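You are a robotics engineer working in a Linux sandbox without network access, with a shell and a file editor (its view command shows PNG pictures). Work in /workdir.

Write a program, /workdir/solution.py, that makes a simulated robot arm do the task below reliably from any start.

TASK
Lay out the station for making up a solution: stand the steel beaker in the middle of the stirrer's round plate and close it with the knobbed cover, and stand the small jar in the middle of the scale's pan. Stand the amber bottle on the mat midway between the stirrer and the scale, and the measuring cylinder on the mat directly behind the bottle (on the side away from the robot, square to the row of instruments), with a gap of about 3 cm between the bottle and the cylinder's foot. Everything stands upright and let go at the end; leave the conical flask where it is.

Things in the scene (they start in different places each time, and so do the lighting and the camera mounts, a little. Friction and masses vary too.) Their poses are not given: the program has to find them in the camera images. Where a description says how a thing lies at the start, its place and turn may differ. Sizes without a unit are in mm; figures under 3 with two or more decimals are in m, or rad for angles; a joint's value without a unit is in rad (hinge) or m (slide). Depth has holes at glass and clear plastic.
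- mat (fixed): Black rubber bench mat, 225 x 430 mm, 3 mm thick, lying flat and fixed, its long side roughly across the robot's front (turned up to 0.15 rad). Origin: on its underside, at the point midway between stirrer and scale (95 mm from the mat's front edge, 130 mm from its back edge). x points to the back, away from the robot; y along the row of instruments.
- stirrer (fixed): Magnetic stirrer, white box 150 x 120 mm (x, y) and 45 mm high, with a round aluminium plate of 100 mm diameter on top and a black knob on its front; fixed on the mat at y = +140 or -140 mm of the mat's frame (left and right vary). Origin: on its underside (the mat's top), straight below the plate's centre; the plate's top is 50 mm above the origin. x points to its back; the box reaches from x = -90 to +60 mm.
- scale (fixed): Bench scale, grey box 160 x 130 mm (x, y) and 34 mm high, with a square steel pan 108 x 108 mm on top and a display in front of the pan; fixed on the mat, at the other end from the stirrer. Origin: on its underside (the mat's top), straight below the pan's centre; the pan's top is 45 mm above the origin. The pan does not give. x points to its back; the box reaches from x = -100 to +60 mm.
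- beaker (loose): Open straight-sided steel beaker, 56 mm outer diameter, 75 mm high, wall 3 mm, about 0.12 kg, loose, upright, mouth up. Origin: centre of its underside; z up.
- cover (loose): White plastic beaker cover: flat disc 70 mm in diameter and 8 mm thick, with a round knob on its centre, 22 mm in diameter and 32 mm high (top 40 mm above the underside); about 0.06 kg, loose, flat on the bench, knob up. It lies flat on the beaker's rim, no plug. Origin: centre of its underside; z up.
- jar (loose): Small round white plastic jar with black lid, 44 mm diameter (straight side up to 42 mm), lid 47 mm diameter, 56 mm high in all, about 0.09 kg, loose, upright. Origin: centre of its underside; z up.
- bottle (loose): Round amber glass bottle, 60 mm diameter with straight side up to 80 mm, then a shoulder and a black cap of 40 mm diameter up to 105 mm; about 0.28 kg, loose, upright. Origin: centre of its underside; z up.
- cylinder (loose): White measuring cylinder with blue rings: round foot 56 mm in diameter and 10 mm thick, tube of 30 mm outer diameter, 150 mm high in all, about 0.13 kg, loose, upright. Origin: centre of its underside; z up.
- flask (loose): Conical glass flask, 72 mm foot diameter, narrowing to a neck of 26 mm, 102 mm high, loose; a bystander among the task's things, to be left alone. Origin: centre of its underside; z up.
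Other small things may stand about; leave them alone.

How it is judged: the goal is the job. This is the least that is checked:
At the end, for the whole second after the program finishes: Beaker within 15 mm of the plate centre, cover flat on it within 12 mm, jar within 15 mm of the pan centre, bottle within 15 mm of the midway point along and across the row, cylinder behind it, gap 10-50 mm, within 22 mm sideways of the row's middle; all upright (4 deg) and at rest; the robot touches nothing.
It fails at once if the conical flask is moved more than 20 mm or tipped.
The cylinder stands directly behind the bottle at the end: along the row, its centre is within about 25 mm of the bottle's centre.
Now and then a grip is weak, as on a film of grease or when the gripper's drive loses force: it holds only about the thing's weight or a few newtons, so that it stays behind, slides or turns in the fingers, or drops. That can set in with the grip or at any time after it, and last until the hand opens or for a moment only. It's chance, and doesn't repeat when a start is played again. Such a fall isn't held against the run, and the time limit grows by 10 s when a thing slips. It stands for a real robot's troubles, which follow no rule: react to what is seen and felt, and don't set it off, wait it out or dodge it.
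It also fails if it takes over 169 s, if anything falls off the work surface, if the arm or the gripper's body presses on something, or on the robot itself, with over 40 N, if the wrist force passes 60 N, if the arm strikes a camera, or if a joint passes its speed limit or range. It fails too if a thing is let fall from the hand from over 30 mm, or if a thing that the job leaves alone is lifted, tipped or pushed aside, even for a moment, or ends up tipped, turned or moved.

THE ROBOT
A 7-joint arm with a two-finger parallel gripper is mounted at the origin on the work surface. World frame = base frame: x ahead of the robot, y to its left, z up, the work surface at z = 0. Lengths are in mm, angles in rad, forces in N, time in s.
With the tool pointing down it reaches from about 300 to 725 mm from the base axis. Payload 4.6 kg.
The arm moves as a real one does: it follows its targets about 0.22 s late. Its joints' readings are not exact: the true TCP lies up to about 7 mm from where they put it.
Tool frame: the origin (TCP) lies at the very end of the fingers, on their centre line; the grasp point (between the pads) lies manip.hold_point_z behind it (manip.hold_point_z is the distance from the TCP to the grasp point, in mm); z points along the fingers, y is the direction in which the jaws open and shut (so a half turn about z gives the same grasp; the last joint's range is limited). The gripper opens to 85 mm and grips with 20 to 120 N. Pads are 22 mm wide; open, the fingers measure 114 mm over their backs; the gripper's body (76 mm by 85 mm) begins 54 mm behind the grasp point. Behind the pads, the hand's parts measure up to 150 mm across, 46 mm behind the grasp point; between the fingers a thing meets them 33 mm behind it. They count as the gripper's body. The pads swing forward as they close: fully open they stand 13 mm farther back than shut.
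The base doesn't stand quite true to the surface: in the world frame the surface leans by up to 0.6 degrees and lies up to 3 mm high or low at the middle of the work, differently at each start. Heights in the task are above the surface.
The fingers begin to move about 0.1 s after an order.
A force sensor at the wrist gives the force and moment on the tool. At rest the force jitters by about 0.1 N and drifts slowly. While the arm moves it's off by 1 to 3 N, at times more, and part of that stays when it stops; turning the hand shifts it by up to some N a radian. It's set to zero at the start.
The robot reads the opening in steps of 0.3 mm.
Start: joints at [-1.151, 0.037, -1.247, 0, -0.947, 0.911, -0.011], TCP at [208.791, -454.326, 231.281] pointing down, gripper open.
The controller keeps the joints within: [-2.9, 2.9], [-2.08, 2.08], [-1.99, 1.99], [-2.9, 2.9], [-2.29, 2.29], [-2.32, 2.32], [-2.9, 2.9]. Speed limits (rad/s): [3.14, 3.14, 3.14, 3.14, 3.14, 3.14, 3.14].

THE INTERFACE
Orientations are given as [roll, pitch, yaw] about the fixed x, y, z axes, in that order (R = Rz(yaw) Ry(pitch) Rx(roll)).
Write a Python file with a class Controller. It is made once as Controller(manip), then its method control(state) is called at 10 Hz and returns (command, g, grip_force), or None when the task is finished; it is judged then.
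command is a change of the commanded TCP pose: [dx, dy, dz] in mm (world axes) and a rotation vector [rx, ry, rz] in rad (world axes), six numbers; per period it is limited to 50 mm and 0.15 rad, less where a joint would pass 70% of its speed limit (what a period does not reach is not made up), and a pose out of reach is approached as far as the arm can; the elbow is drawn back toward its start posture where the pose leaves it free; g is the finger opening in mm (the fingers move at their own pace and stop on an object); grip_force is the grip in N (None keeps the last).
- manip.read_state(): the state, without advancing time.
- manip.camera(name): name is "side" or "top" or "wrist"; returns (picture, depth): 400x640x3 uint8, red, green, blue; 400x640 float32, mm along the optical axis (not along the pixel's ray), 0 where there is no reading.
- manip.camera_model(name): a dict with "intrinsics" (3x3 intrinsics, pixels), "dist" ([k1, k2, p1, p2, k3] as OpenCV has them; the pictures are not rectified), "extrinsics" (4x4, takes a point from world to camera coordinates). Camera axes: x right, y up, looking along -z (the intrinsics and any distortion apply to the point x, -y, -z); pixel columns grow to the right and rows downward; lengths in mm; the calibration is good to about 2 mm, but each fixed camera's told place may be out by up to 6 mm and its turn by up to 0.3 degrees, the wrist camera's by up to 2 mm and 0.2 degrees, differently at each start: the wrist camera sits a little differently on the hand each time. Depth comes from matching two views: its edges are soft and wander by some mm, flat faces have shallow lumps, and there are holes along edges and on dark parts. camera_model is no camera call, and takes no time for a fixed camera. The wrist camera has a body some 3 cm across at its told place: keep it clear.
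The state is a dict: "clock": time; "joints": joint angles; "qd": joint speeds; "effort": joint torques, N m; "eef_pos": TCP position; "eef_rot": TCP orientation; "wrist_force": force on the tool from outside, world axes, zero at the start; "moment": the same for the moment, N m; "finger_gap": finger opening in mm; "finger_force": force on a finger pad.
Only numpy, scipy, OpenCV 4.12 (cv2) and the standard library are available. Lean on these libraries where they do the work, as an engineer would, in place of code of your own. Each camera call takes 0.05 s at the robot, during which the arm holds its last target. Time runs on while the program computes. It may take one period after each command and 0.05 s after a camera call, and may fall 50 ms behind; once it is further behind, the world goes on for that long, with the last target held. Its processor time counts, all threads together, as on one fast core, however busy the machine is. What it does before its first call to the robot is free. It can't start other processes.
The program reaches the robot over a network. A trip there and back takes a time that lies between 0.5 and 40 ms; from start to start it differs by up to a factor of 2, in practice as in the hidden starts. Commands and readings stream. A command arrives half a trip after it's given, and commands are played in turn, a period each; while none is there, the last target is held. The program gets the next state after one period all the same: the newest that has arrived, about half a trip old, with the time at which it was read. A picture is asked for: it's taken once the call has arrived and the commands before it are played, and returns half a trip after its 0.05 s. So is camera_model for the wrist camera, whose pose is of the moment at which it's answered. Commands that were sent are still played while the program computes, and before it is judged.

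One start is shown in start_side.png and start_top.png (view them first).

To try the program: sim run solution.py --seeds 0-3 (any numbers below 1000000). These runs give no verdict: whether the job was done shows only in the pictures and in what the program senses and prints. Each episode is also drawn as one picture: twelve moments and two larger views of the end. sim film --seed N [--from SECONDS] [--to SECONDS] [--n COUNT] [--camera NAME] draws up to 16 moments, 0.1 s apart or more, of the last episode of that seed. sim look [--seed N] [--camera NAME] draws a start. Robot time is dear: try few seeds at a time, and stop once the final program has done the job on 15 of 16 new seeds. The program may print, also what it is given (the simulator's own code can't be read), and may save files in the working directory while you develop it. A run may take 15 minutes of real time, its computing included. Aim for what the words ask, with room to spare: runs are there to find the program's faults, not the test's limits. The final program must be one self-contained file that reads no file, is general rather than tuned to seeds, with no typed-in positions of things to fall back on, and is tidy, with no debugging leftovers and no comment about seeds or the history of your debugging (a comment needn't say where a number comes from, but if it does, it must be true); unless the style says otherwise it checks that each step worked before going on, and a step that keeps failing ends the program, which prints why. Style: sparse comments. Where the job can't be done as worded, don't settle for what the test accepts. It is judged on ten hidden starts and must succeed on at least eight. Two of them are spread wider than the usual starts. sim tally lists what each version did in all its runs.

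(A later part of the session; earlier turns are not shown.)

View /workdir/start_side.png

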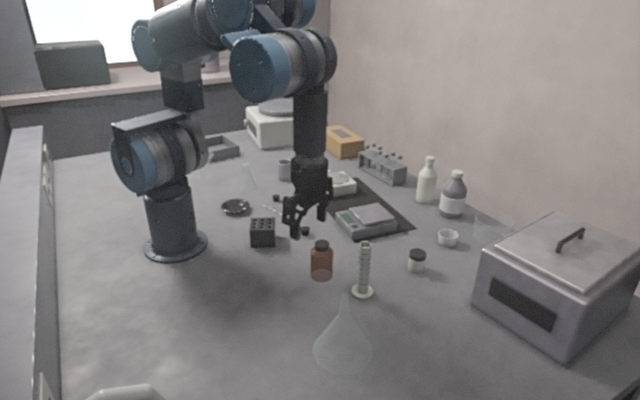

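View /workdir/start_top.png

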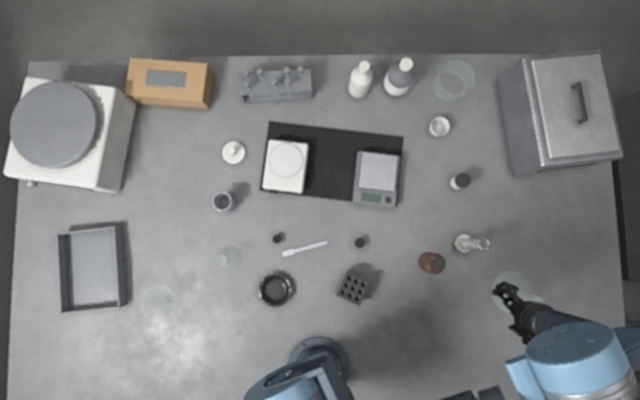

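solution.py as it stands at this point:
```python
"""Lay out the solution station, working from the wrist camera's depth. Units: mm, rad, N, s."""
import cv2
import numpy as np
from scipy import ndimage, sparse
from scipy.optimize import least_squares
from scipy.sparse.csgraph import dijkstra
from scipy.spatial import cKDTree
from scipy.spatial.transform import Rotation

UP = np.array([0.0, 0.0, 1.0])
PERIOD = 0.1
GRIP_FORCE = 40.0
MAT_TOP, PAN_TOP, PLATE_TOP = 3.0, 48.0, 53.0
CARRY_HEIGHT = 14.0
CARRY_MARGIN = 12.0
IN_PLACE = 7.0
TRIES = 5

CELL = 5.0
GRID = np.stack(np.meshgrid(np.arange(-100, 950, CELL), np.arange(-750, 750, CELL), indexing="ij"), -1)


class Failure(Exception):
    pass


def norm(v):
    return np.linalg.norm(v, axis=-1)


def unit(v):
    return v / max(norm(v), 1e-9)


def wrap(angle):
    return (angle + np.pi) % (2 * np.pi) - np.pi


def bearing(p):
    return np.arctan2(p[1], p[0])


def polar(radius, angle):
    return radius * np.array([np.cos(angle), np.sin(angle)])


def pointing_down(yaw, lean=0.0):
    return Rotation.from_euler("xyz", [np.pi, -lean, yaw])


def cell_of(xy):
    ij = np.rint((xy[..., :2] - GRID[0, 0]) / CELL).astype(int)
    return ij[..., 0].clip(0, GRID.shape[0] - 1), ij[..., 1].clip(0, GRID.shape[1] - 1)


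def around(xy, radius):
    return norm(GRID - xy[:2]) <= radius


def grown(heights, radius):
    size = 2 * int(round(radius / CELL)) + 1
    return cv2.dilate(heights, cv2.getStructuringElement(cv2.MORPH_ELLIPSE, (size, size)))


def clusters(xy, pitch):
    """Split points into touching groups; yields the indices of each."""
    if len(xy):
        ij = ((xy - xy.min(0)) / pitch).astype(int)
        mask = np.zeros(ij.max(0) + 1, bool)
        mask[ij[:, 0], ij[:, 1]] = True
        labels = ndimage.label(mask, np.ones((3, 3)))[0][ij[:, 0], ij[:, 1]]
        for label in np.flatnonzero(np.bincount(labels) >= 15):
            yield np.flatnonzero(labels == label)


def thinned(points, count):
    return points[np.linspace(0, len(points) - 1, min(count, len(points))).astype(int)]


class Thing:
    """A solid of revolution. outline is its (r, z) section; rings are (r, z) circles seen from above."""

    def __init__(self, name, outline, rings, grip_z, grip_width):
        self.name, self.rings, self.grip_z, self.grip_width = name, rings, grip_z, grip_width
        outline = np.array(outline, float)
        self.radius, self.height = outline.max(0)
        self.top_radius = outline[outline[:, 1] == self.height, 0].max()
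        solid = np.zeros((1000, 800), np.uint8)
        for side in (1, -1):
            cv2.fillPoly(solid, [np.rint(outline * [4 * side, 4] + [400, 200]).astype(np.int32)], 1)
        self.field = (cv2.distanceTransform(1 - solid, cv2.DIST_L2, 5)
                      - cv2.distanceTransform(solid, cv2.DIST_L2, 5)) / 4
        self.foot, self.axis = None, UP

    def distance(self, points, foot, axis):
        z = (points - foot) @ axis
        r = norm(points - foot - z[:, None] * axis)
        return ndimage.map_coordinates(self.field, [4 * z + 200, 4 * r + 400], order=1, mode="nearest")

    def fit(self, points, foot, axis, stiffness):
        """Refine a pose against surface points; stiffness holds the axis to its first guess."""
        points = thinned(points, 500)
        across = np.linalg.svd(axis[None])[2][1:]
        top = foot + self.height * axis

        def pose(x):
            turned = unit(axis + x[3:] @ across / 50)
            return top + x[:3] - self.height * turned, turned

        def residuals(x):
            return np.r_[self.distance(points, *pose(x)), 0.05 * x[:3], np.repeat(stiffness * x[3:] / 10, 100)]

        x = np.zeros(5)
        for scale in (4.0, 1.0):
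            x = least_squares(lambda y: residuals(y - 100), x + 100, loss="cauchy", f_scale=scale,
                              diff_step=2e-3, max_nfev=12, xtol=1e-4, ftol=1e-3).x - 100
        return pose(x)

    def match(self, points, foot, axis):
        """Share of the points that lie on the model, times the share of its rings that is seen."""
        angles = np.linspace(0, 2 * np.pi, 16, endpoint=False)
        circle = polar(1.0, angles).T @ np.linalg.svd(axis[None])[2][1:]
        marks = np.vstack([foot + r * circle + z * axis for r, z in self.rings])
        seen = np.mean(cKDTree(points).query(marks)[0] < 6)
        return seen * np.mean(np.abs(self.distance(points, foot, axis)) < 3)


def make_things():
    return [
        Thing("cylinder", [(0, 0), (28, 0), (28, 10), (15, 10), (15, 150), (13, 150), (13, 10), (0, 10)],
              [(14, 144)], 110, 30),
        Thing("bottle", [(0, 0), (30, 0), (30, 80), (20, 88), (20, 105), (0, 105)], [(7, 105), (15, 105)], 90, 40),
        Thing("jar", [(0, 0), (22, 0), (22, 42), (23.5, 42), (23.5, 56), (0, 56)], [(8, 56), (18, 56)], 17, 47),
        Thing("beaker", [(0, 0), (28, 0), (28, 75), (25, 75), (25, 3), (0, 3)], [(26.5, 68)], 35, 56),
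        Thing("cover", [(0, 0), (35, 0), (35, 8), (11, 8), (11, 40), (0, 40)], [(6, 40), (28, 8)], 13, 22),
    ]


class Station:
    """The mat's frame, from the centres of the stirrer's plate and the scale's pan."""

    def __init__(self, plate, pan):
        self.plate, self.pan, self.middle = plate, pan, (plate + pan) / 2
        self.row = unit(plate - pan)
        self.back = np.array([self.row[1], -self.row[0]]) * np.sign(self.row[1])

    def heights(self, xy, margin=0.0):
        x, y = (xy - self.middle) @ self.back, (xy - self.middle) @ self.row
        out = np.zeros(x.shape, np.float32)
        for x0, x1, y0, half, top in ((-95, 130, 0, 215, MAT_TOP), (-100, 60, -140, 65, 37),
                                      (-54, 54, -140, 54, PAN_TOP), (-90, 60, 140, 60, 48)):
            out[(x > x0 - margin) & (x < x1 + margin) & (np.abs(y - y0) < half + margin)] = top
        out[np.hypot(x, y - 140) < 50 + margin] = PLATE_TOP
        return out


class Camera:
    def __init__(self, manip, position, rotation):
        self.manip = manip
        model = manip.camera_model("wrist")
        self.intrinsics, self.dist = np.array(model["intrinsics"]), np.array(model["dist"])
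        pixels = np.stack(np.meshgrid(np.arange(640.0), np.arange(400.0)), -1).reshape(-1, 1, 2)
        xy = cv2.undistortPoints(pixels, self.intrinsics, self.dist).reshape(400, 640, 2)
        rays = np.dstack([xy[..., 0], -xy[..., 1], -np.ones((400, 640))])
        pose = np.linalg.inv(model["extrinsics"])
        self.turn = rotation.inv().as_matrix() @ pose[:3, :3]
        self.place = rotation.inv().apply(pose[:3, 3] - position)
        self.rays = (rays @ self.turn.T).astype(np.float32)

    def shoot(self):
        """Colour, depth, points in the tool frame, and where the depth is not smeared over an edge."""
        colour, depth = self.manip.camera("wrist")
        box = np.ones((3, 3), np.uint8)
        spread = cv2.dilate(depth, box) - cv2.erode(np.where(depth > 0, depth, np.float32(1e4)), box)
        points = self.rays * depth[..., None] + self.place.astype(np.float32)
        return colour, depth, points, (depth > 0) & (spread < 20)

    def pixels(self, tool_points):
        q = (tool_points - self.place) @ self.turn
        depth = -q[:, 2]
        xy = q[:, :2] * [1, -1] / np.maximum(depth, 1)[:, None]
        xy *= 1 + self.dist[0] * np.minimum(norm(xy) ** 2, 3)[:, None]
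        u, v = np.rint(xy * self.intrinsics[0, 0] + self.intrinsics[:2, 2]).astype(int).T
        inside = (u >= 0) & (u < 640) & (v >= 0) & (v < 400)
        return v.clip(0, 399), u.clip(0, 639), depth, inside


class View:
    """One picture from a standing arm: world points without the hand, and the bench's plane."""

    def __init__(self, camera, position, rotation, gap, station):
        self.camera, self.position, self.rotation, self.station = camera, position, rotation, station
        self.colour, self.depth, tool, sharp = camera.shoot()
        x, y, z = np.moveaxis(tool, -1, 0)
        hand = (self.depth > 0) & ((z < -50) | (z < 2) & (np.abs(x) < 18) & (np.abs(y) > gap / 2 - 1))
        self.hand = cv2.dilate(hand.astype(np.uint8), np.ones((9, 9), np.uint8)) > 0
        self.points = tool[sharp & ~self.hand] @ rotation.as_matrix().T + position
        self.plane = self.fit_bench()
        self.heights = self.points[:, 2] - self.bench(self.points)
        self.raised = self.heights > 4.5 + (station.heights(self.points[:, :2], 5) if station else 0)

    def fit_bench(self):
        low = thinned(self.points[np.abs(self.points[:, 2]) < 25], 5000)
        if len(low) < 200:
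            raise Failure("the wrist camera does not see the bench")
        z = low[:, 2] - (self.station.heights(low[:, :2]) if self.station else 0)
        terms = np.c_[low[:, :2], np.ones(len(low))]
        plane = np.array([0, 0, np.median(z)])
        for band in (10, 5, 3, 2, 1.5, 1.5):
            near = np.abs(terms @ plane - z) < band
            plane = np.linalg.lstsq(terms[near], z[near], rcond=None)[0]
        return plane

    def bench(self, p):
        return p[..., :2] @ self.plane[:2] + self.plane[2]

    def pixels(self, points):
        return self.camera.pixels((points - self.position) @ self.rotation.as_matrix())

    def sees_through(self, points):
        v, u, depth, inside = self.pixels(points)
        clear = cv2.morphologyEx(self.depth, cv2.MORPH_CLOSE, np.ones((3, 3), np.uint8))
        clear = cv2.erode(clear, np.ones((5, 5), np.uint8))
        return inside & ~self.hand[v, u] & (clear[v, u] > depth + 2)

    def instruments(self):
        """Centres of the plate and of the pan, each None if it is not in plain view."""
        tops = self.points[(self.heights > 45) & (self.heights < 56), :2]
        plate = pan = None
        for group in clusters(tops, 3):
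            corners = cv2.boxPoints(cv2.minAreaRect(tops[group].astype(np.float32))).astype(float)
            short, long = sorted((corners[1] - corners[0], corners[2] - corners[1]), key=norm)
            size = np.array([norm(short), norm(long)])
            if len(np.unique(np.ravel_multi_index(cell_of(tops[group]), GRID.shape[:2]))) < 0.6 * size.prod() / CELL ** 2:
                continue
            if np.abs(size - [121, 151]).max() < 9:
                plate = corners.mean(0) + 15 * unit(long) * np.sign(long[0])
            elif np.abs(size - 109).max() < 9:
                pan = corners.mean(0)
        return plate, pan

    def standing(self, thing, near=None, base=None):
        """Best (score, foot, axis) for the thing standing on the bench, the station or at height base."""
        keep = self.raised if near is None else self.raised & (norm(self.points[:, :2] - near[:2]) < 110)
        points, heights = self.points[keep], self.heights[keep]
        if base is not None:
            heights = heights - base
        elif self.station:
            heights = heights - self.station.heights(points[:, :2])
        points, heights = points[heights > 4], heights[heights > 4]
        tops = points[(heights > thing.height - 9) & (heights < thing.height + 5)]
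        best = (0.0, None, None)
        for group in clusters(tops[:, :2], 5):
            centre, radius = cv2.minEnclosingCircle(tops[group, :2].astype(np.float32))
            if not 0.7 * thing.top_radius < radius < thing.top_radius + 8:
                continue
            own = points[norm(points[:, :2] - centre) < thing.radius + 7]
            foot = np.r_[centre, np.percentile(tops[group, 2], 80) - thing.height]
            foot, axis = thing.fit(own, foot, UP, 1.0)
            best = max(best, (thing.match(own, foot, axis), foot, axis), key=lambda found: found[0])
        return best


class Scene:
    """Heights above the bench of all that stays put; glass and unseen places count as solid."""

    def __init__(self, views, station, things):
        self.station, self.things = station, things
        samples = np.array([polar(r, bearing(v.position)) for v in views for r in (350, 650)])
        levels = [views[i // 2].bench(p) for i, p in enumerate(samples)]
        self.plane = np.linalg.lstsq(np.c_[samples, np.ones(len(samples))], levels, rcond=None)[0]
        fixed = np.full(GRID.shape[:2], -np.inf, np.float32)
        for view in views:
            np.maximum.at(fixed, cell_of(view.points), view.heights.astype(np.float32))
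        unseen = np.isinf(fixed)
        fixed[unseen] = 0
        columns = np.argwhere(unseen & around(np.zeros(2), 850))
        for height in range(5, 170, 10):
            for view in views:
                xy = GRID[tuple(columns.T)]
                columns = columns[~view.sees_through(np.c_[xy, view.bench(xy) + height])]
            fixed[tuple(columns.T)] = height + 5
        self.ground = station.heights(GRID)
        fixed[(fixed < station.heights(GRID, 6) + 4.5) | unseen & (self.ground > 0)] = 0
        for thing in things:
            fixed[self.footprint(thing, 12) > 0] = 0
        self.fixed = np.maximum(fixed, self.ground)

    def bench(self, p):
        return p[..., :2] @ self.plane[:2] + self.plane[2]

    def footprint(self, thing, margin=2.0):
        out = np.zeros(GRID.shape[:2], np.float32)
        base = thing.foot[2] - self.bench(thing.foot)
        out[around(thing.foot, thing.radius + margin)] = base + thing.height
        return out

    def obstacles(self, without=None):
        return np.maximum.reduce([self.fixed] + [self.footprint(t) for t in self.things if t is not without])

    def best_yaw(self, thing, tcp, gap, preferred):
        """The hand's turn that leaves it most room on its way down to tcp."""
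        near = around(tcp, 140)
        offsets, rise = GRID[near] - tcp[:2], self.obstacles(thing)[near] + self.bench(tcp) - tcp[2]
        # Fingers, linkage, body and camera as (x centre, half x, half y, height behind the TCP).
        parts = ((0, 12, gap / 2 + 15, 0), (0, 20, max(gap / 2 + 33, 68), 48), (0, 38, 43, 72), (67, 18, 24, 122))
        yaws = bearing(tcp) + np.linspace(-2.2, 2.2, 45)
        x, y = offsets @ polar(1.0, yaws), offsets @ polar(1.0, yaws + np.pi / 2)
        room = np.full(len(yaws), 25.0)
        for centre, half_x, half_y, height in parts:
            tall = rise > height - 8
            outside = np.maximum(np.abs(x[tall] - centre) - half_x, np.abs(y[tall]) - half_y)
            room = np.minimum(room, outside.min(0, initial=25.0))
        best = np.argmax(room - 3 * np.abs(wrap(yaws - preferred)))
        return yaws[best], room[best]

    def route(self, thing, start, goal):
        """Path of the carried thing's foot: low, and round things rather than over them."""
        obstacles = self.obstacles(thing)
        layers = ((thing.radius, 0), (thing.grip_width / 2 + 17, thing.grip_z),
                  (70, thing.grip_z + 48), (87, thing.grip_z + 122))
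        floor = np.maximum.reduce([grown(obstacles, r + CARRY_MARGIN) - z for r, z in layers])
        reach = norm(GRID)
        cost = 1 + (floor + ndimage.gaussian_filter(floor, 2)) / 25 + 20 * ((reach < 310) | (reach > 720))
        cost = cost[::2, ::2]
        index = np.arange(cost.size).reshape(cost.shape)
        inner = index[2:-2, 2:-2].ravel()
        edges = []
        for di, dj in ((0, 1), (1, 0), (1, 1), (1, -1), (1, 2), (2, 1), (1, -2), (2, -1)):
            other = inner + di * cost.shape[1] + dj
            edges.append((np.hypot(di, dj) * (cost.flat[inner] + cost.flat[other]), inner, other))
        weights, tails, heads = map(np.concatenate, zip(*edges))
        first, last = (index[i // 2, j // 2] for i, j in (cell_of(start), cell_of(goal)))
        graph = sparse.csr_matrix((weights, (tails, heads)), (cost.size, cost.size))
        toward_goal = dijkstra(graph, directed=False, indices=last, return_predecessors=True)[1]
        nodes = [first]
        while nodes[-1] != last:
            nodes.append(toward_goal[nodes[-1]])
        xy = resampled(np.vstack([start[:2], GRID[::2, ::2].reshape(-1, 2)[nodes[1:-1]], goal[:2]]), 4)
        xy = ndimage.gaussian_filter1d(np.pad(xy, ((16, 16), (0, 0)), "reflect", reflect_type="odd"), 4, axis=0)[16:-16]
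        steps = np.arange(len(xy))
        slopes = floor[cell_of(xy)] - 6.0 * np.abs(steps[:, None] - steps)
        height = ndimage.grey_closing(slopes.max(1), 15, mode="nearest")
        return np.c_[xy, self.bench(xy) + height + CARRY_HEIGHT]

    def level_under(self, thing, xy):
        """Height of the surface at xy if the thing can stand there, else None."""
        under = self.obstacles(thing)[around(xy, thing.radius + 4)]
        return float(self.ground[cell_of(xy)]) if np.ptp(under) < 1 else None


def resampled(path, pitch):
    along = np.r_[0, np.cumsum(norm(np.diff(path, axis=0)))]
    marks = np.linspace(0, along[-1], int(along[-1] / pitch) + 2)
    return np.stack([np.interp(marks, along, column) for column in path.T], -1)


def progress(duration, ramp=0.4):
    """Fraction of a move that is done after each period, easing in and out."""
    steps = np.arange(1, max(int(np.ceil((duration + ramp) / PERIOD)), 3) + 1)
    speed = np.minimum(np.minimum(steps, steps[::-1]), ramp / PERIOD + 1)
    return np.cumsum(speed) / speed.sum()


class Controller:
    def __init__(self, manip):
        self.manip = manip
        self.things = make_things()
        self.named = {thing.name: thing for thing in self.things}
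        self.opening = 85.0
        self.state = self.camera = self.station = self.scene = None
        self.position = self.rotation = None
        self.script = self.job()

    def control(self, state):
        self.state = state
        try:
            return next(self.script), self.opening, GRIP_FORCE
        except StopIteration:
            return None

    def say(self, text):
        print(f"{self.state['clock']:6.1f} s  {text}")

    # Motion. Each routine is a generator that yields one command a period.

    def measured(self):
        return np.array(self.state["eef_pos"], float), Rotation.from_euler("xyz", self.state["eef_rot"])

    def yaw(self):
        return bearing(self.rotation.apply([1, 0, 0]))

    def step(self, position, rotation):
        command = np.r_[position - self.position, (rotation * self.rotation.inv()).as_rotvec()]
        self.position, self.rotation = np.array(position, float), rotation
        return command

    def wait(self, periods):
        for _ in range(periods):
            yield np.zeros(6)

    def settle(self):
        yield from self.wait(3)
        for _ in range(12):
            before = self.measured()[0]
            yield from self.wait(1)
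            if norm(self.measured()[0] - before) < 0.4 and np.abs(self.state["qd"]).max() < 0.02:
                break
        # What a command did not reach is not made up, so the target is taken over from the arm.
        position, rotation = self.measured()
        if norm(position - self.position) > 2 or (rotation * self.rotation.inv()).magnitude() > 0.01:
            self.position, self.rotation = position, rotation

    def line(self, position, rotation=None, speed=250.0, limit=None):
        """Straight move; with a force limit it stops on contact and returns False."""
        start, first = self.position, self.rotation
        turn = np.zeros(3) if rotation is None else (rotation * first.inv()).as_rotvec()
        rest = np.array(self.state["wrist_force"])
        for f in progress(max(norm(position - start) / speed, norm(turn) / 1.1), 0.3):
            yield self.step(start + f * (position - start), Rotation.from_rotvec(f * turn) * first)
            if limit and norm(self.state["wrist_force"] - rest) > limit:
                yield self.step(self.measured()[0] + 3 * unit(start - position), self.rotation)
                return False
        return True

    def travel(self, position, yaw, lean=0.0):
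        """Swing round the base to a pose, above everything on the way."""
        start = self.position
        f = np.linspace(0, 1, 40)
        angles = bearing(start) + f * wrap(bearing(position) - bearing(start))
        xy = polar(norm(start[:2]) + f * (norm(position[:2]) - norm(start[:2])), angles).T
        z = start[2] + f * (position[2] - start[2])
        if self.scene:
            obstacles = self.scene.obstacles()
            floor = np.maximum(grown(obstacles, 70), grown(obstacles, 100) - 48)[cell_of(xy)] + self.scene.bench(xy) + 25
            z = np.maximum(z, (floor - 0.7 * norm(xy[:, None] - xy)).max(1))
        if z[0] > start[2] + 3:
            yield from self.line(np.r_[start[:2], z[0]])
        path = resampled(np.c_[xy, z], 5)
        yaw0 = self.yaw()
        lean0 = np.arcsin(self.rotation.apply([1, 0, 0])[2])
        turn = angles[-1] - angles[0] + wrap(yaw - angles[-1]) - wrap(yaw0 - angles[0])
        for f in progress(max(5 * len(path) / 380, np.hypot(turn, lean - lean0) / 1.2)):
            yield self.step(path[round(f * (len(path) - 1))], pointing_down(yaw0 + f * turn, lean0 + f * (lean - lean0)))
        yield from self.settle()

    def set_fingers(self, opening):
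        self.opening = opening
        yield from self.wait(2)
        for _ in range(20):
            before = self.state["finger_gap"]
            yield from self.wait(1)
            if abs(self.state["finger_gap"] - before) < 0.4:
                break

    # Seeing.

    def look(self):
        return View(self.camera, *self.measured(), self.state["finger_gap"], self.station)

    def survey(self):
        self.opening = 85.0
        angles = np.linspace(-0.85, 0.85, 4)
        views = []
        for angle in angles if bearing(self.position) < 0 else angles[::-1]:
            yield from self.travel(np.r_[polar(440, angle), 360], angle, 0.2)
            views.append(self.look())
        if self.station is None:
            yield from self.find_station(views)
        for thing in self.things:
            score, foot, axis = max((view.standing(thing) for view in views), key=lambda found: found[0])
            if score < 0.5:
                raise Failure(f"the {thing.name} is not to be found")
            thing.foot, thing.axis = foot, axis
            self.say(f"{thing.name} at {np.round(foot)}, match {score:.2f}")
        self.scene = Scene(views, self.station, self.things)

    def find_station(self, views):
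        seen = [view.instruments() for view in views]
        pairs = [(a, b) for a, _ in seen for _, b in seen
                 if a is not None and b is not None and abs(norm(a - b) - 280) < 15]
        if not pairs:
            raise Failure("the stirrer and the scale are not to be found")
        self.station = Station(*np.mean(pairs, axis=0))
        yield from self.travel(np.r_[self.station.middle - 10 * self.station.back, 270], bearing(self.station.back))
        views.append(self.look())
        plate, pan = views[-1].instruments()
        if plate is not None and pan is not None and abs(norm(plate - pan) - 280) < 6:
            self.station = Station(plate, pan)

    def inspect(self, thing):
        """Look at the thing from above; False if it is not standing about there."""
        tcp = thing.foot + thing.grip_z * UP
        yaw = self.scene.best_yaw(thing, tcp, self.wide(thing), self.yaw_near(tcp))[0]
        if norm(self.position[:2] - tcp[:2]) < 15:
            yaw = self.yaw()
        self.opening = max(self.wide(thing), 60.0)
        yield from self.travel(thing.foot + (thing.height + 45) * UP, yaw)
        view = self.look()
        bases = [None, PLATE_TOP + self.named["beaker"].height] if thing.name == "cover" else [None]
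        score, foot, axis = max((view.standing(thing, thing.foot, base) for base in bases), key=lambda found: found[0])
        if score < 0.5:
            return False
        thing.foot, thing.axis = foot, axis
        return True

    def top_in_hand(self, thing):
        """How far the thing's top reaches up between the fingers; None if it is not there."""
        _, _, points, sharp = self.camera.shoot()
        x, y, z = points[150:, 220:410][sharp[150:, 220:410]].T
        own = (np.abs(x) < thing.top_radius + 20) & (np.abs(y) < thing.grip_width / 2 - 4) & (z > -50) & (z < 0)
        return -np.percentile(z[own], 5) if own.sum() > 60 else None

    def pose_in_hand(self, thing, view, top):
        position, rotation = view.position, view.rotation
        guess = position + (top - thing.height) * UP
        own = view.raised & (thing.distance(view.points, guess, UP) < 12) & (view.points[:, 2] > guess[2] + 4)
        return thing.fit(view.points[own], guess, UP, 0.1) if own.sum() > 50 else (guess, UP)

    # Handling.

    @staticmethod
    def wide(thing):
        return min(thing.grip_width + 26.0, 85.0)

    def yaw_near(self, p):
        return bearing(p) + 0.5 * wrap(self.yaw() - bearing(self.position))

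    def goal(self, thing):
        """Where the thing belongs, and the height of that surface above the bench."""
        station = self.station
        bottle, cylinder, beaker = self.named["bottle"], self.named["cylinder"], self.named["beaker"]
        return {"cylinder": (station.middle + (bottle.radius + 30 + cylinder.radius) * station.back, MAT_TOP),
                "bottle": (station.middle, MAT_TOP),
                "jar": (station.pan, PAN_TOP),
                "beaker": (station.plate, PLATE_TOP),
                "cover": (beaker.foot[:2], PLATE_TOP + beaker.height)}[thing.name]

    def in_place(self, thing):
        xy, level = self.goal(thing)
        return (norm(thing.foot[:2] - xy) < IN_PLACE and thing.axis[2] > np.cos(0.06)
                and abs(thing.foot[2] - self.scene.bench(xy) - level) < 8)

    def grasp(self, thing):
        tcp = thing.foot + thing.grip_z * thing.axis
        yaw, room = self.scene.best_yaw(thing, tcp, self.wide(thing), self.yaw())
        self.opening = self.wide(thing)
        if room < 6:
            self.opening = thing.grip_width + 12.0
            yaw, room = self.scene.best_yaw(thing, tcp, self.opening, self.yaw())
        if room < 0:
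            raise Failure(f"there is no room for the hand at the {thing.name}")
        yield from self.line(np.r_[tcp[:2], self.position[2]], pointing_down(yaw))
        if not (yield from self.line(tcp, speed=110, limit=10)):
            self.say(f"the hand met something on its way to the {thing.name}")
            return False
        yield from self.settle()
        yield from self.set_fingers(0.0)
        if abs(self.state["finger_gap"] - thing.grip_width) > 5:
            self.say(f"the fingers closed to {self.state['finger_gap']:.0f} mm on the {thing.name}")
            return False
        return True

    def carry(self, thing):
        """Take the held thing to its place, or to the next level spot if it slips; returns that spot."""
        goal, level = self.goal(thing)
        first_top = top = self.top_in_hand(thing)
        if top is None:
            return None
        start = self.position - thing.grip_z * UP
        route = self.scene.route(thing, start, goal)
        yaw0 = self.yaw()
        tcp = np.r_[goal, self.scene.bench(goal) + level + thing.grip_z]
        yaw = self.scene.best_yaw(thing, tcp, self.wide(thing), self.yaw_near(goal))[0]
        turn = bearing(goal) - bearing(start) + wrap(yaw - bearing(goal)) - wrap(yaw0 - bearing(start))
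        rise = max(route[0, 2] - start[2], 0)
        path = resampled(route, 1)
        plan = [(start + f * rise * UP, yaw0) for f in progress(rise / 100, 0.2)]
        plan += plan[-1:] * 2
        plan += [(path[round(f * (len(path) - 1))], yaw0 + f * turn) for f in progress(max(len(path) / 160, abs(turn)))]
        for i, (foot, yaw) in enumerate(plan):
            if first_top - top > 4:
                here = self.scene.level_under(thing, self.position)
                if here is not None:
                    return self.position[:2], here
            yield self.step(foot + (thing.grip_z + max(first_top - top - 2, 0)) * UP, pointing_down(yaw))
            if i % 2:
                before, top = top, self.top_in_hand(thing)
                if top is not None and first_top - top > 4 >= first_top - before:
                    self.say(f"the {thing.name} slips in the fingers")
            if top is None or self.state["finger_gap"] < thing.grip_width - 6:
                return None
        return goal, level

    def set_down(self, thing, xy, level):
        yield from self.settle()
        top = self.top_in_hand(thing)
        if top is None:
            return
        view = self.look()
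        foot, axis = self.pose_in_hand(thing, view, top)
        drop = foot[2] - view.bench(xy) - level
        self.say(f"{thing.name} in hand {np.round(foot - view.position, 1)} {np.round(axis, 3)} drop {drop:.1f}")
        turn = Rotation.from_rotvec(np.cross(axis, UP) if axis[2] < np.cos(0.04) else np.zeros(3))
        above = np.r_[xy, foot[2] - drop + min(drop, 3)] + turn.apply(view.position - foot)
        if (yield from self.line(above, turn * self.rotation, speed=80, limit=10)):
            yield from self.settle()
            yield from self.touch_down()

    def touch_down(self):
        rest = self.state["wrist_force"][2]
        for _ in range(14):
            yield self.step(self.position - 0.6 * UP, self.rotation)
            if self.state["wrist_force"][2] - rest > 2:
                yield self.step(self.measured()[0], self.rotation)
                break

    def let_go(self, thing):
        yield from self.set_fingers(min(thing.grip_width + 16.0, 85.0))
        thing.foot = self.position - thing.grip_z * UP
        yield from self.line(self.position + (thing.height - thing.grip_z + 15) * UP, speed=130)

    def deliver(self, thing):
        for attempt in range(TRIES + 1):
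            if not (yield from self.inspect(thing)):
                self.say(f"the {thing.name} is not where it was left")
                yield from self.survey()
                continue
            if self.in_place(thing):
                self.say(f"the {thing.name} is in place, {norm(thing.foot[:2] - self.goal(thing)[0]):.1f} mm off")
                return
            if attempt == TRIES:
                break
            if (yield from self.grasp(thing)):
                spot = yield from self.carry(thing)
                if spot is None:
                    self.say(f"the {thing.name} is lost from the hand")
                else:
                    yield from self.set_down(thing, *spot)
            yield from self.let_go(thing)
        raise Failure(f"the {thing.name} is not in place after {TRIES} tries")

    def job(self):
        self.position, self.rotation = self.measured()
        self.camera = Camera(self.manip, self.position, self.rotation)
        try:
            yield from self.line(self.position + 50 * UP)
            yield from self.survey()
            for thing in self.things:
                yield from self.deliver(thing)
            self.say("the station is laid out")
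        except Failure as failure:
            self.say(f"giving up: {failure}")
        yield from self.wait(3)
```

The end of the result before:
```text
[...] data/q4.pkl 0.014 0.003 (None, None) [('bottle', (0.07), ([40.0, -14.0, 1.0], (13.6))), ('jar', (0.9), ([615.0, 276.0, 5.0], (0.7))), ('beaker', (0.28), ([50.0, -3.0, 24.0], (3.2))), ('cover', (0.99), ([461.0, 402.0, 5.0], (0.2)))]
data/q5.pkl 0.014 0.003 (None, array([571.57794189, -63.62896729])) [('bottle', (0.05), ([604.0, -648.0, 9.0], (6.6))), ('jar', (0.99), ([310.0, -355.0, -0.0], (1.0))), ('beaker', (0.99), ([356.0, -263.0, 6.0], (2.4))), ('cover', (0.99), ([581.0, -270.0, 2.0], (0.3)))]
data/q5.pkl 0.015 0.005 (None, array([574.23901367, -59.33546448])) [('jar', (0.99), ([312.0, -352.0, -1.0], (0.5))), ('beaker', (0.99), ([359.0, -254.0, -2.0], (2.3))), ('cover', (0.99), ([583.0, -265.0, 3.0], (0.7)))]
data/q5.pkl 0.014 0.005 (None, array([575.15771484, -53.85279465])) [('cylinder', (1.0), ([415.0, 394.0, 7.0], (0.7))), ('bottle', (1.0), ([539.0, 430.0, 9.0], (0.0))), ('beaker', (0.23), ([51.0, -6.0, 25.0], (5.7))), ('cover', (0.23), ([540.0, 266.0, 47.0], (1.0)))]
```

```bash
cd /workdir; python3 - <<'E'
s=open('solution.py').read()
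a=s.index("    def instruments(self):"); b=s.index("    def standing(")
s=s[:a]+s[b:]
s=s.replace('''    def heights(self, xy, margin=0.0):''','''    @classmethod
    def seen_in(cls, views, tolerance):
        tops = np.vstack([view.points[(view.heights > 45) & (view.heights < 56), :2] for view in views])
        _, cells, counts = np.unique(np.rint(tops / CELL) @ [1, 1e4], return_inverse=True, return_counts=True)
        tops = tops[counts[cells] > 2]
        plates, pans = [], []
        for group in clusters(tops, 3):
            corners = cv2.boxPoints(cv2.minAreaRect(tops[group].astype(np.float32))).astype(float)
            short, long = sorted((corners[1] - corners[0], corners[2] - corners[1]), key=norm)
            size = np.array([norm(short), norm(long)])
            if np.abs(size - [121, 151]).max() < tolerance:
                plates.append(corners.mean(0) + 15 * unit(long) * np.sign(long[0]))
            if np.abs(size - 109).max() < tolerance:
                pans.append(corners.mean(0))
        pairs = [(abs(norm(plate - pan) - 280), plate, pan) for plate in plates for pan in pans]
        error, plate, pan = min(pairs, key=lambda pair: pair[0], default=(np.inf, None, None))
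        return cls(plate, pan) if error < tolerance else None

    def heights(self, xy, margin=0.0):''')
a=s.index("        seen = [view.instruments()"); b=s.index("    def inspect(")
s=s[:a]+'''        self.station = Station.seen_in(views, 28)
        if self.station is None:
            raise Failure("the stirrer and the scale are not to be found")
        yield from self.travel(np.r_[self.station.middle - 10 * self.station.back, 270], bearing(self.station.back))
        views.append(self.look())
        self.station = Station.seen_in(views[-1:], 9)
        if self.station is None:
            raise Failure("the stirrer and the scale cannot be measured")
        for view in views:
            view.measure(self.station)

'''+s[b:]
s=s.replace("self.camera, self.position, self.rotation, self.station = camera, position, rotation, station","self.camera, self.position, self.rotation = camera, position, rotation")
s=s.replace('''        self.plane = self.fit_bench()
''','''        self.measure(station)

    def measure(self, station):
        self.station = station
        self.plane = self.fit_bench()
''')
s=s.replace('''            best = max(best, (thing.match(own, foot, axis), foot, axis), key=lambda found: found[0])
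''','''            level = self.bench(foot) + (self.station.heights(foot[None, :2])[0] if base is None else base)
            if abs(foot[2] - level) < 9:
                found = (thing.match(own, foot, axis), np.r_[foot[:2], level], axis)
                best = max(best, found, key=lambda found: found[0])
''')
s=s.replace('''        if base is not None:
            heights = heights - base
        elif self.station:
            heights = heights - self.station.heights(points[:, :2])
''','''        heights = heights - (self.station.heights(points[:, :2]) if base is None else base)
''')
s=s.replace("np.cos(0.06)","np.cos(0.1)").replace("if score < 0.5:","if score < 0.6:")
open('solution.py','w').write(s)
E
cat solution.py hook.py > dev.py; sim run dev.py --seeds 0-1
```

```text
seed 0: ran (11.35 s, 0.08 s of it while the program computed)
  peaks (forces smoothed over 0.04 s; joint_speed as a share of its limit): {'wrist_N': 0.9, 'joint_speed': 0.26}
  printed:
       9.6 s  giving up: the cylinder is not to be found
    data/r43306.pkl
seed 1: stopped at 83.58 s: the program stopped with an error, or used up its computing time (83.58 s, 0.75 s of it while the program computed)
  peaks (forces smoothed over 0.04 s; joint_speed as a share of its limit): {'wrist_N': 17.93, 'joint_speed': 0.38}
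  printed:
    Traceback (most recent call last):
      File "/workdir/dev.py", line 683, in control
        pickle.dump(s.rec,open(n,'wb'))
        ~~~~~~~~~~~^^^^^^^^^^^^^^^^^^^^
    OSError: [Errno 27] File too large
       9.7 s  cylinder at [ 365. -252.    4.], match 0.99
       9.7 s  bottle at [ 581. -378.    4.], match 0.99
       9.7 s  jar at [552. 285.   4.], match 1.00
       9.7 s  beaker at [ 536. -295.    3.], match 0.98
       9.7 s  cover at [429. 234.   3.], match 0.99
      20.9 s  cylinder in hand [  -0.8    0.  -110.5] [0.001 0.01  1.   ] drop 15.2
      25.3 s  the cylinder is in place, 1.5 mm off
      37.4 s  bottle in hand [  0.5   0.3 -90.4] [-0.008  0.008  1.   ] drop 25.5
      41.9 s  the bottle is in place, 0.2 mm off
      49.8 s  jar in hand [ -0.    1.9 -17.7] [-0.006 -0.01   1.   ] drop 14.6
      54.3 s  the jar is in place, 1.2 mm off
      63.5 s  beaker in hand [  1.5   0.8 -34.4] [-0.011  0.002  1.   ] drop 15.9
      67.7 s  the beaker is in place, 1.8 mm off
      78.8 s  cover in hand [  0.1   1.5 -13.5] [-0.005 -0.     1.   ] drop 13.8
      83.2 s  the cover is in place, 0.9 mm off
      83.2 s  the station is laid out
    data/r10334.pkl
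seed 0 drawn, picture: /workdir/pics/film_9_0.png
seed 1 drawn, picture: /workdir/pics/film_9_1.png
2 run
```

View /workdir/pics/film_9_1.png

```bash
cd /workdir; ls -la data; cat > rv.py <<'E'
import pickle,sys,numpy as np,cv2
from solution import *
class M: pass
def load(f):
    d=pickle.load(open(f,'rb'));m=M();m.camera_model=lambda n:d['model']
    st=d['log'][0][0];cam=Camera(m,st['eef_pos'],Rotation.from_euler('xyz',st['eef_rot']))
    def view(i,station=None):
        st,j,dp,_=d['pics'][i]
        if dp.ndim<2 or dp.shape[1]==1: dp=cv2.imdecode(dp,-1)
        m.camera=lambda n:(cv2.imdecode(j,1),dp.astype(np.float32)/20)
        return View(cam,st['eef_pos'],Rotation.from_euler('xyz',st['eef_rot']),st['finger_gap'],station)
    return d,view
def pic(v):
    P=v.camera.rays*v.depth[...,None]+v.camera.place;P=P@v.rotation.as_matrix().T+v.position
    h=cv2.applyColorMap(np.clip((P[...,2]-v.bench(P)+10)/170*255,0,255).astype(np.uint8),cv2.COLORMAP_TURBO);h[v.depth==0]=0;h[v.hand]//=2
    return np.hstack([v.colour[...,::-1],h])
if __name__=='__main__':
    d,view=load(sys.argv[1]);print([(i,round(p[0]['clock'],1)) for i,p in enumerate(d['pics']) if p[3]=='__init__'])
    cv2.imwrite('a.png',np.vstack([pic(view(int(i))) for i in sys.argv[2:]]))
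E
python3 rv.py data/r43306.pkl 0 1 2 3
```

View /workdir/a.png

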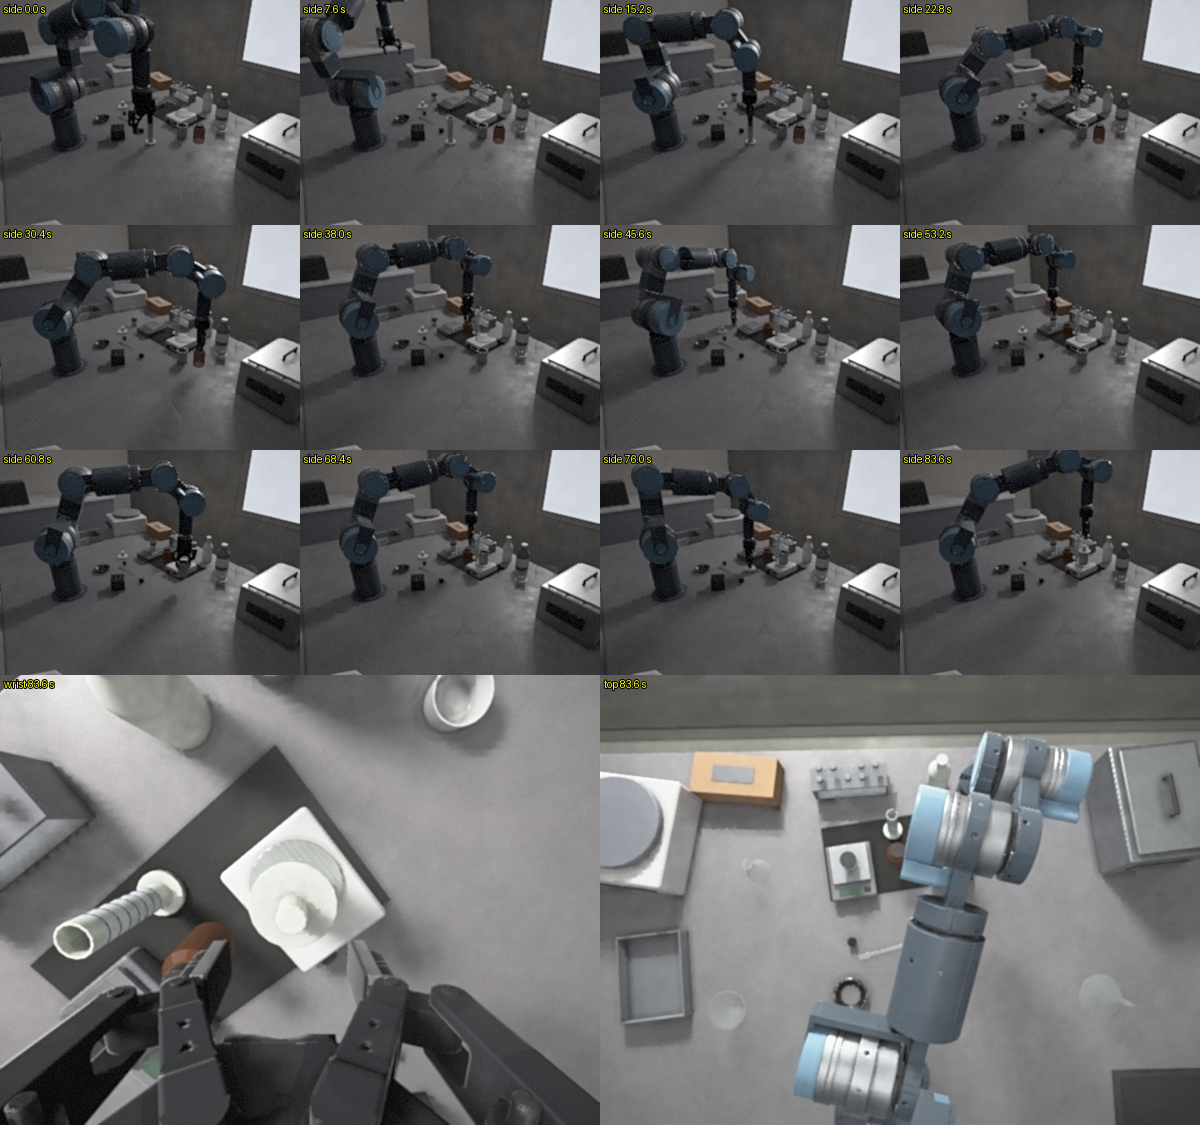

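```text
total 212900
drwxr-xr-x 2 agent agent     4096 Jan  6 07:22 .
drwxr-xr-x 4 agent agent     4096 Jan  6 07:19 ..
-rw-r--r-- 1 agent agent  7170281 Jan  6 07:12 p0.pkl
-rw-r--r-- 1 agent agent 27099648 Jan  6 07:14 q0.pkl
-rw-r--r-- 1 agent agent 27099648 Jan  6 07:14 q1.pkl
-rw-r--r-- 1 agent agent 27099648 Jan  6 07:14 q2.pkl
-rw-r--r-- 1 agent agent 27099648 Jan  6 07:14 q3.pkl
-rw-r--r-- 1 agent agent 16182902 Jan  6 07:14 q4.pkl
-rw-r--r-- 1 agent agent 16183537 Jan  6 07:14 q5.pkl
-rw-r--r-- 1 agent agent 67108864 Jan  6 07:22 r10334.pkl
-rw-r--r-- 1 agent agent  2935129 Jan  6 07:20 r43306.pkl
[(0, 2.0), (1, 3.8), (2, 5.5), (3, 7.3), (4, 9.6)]
```

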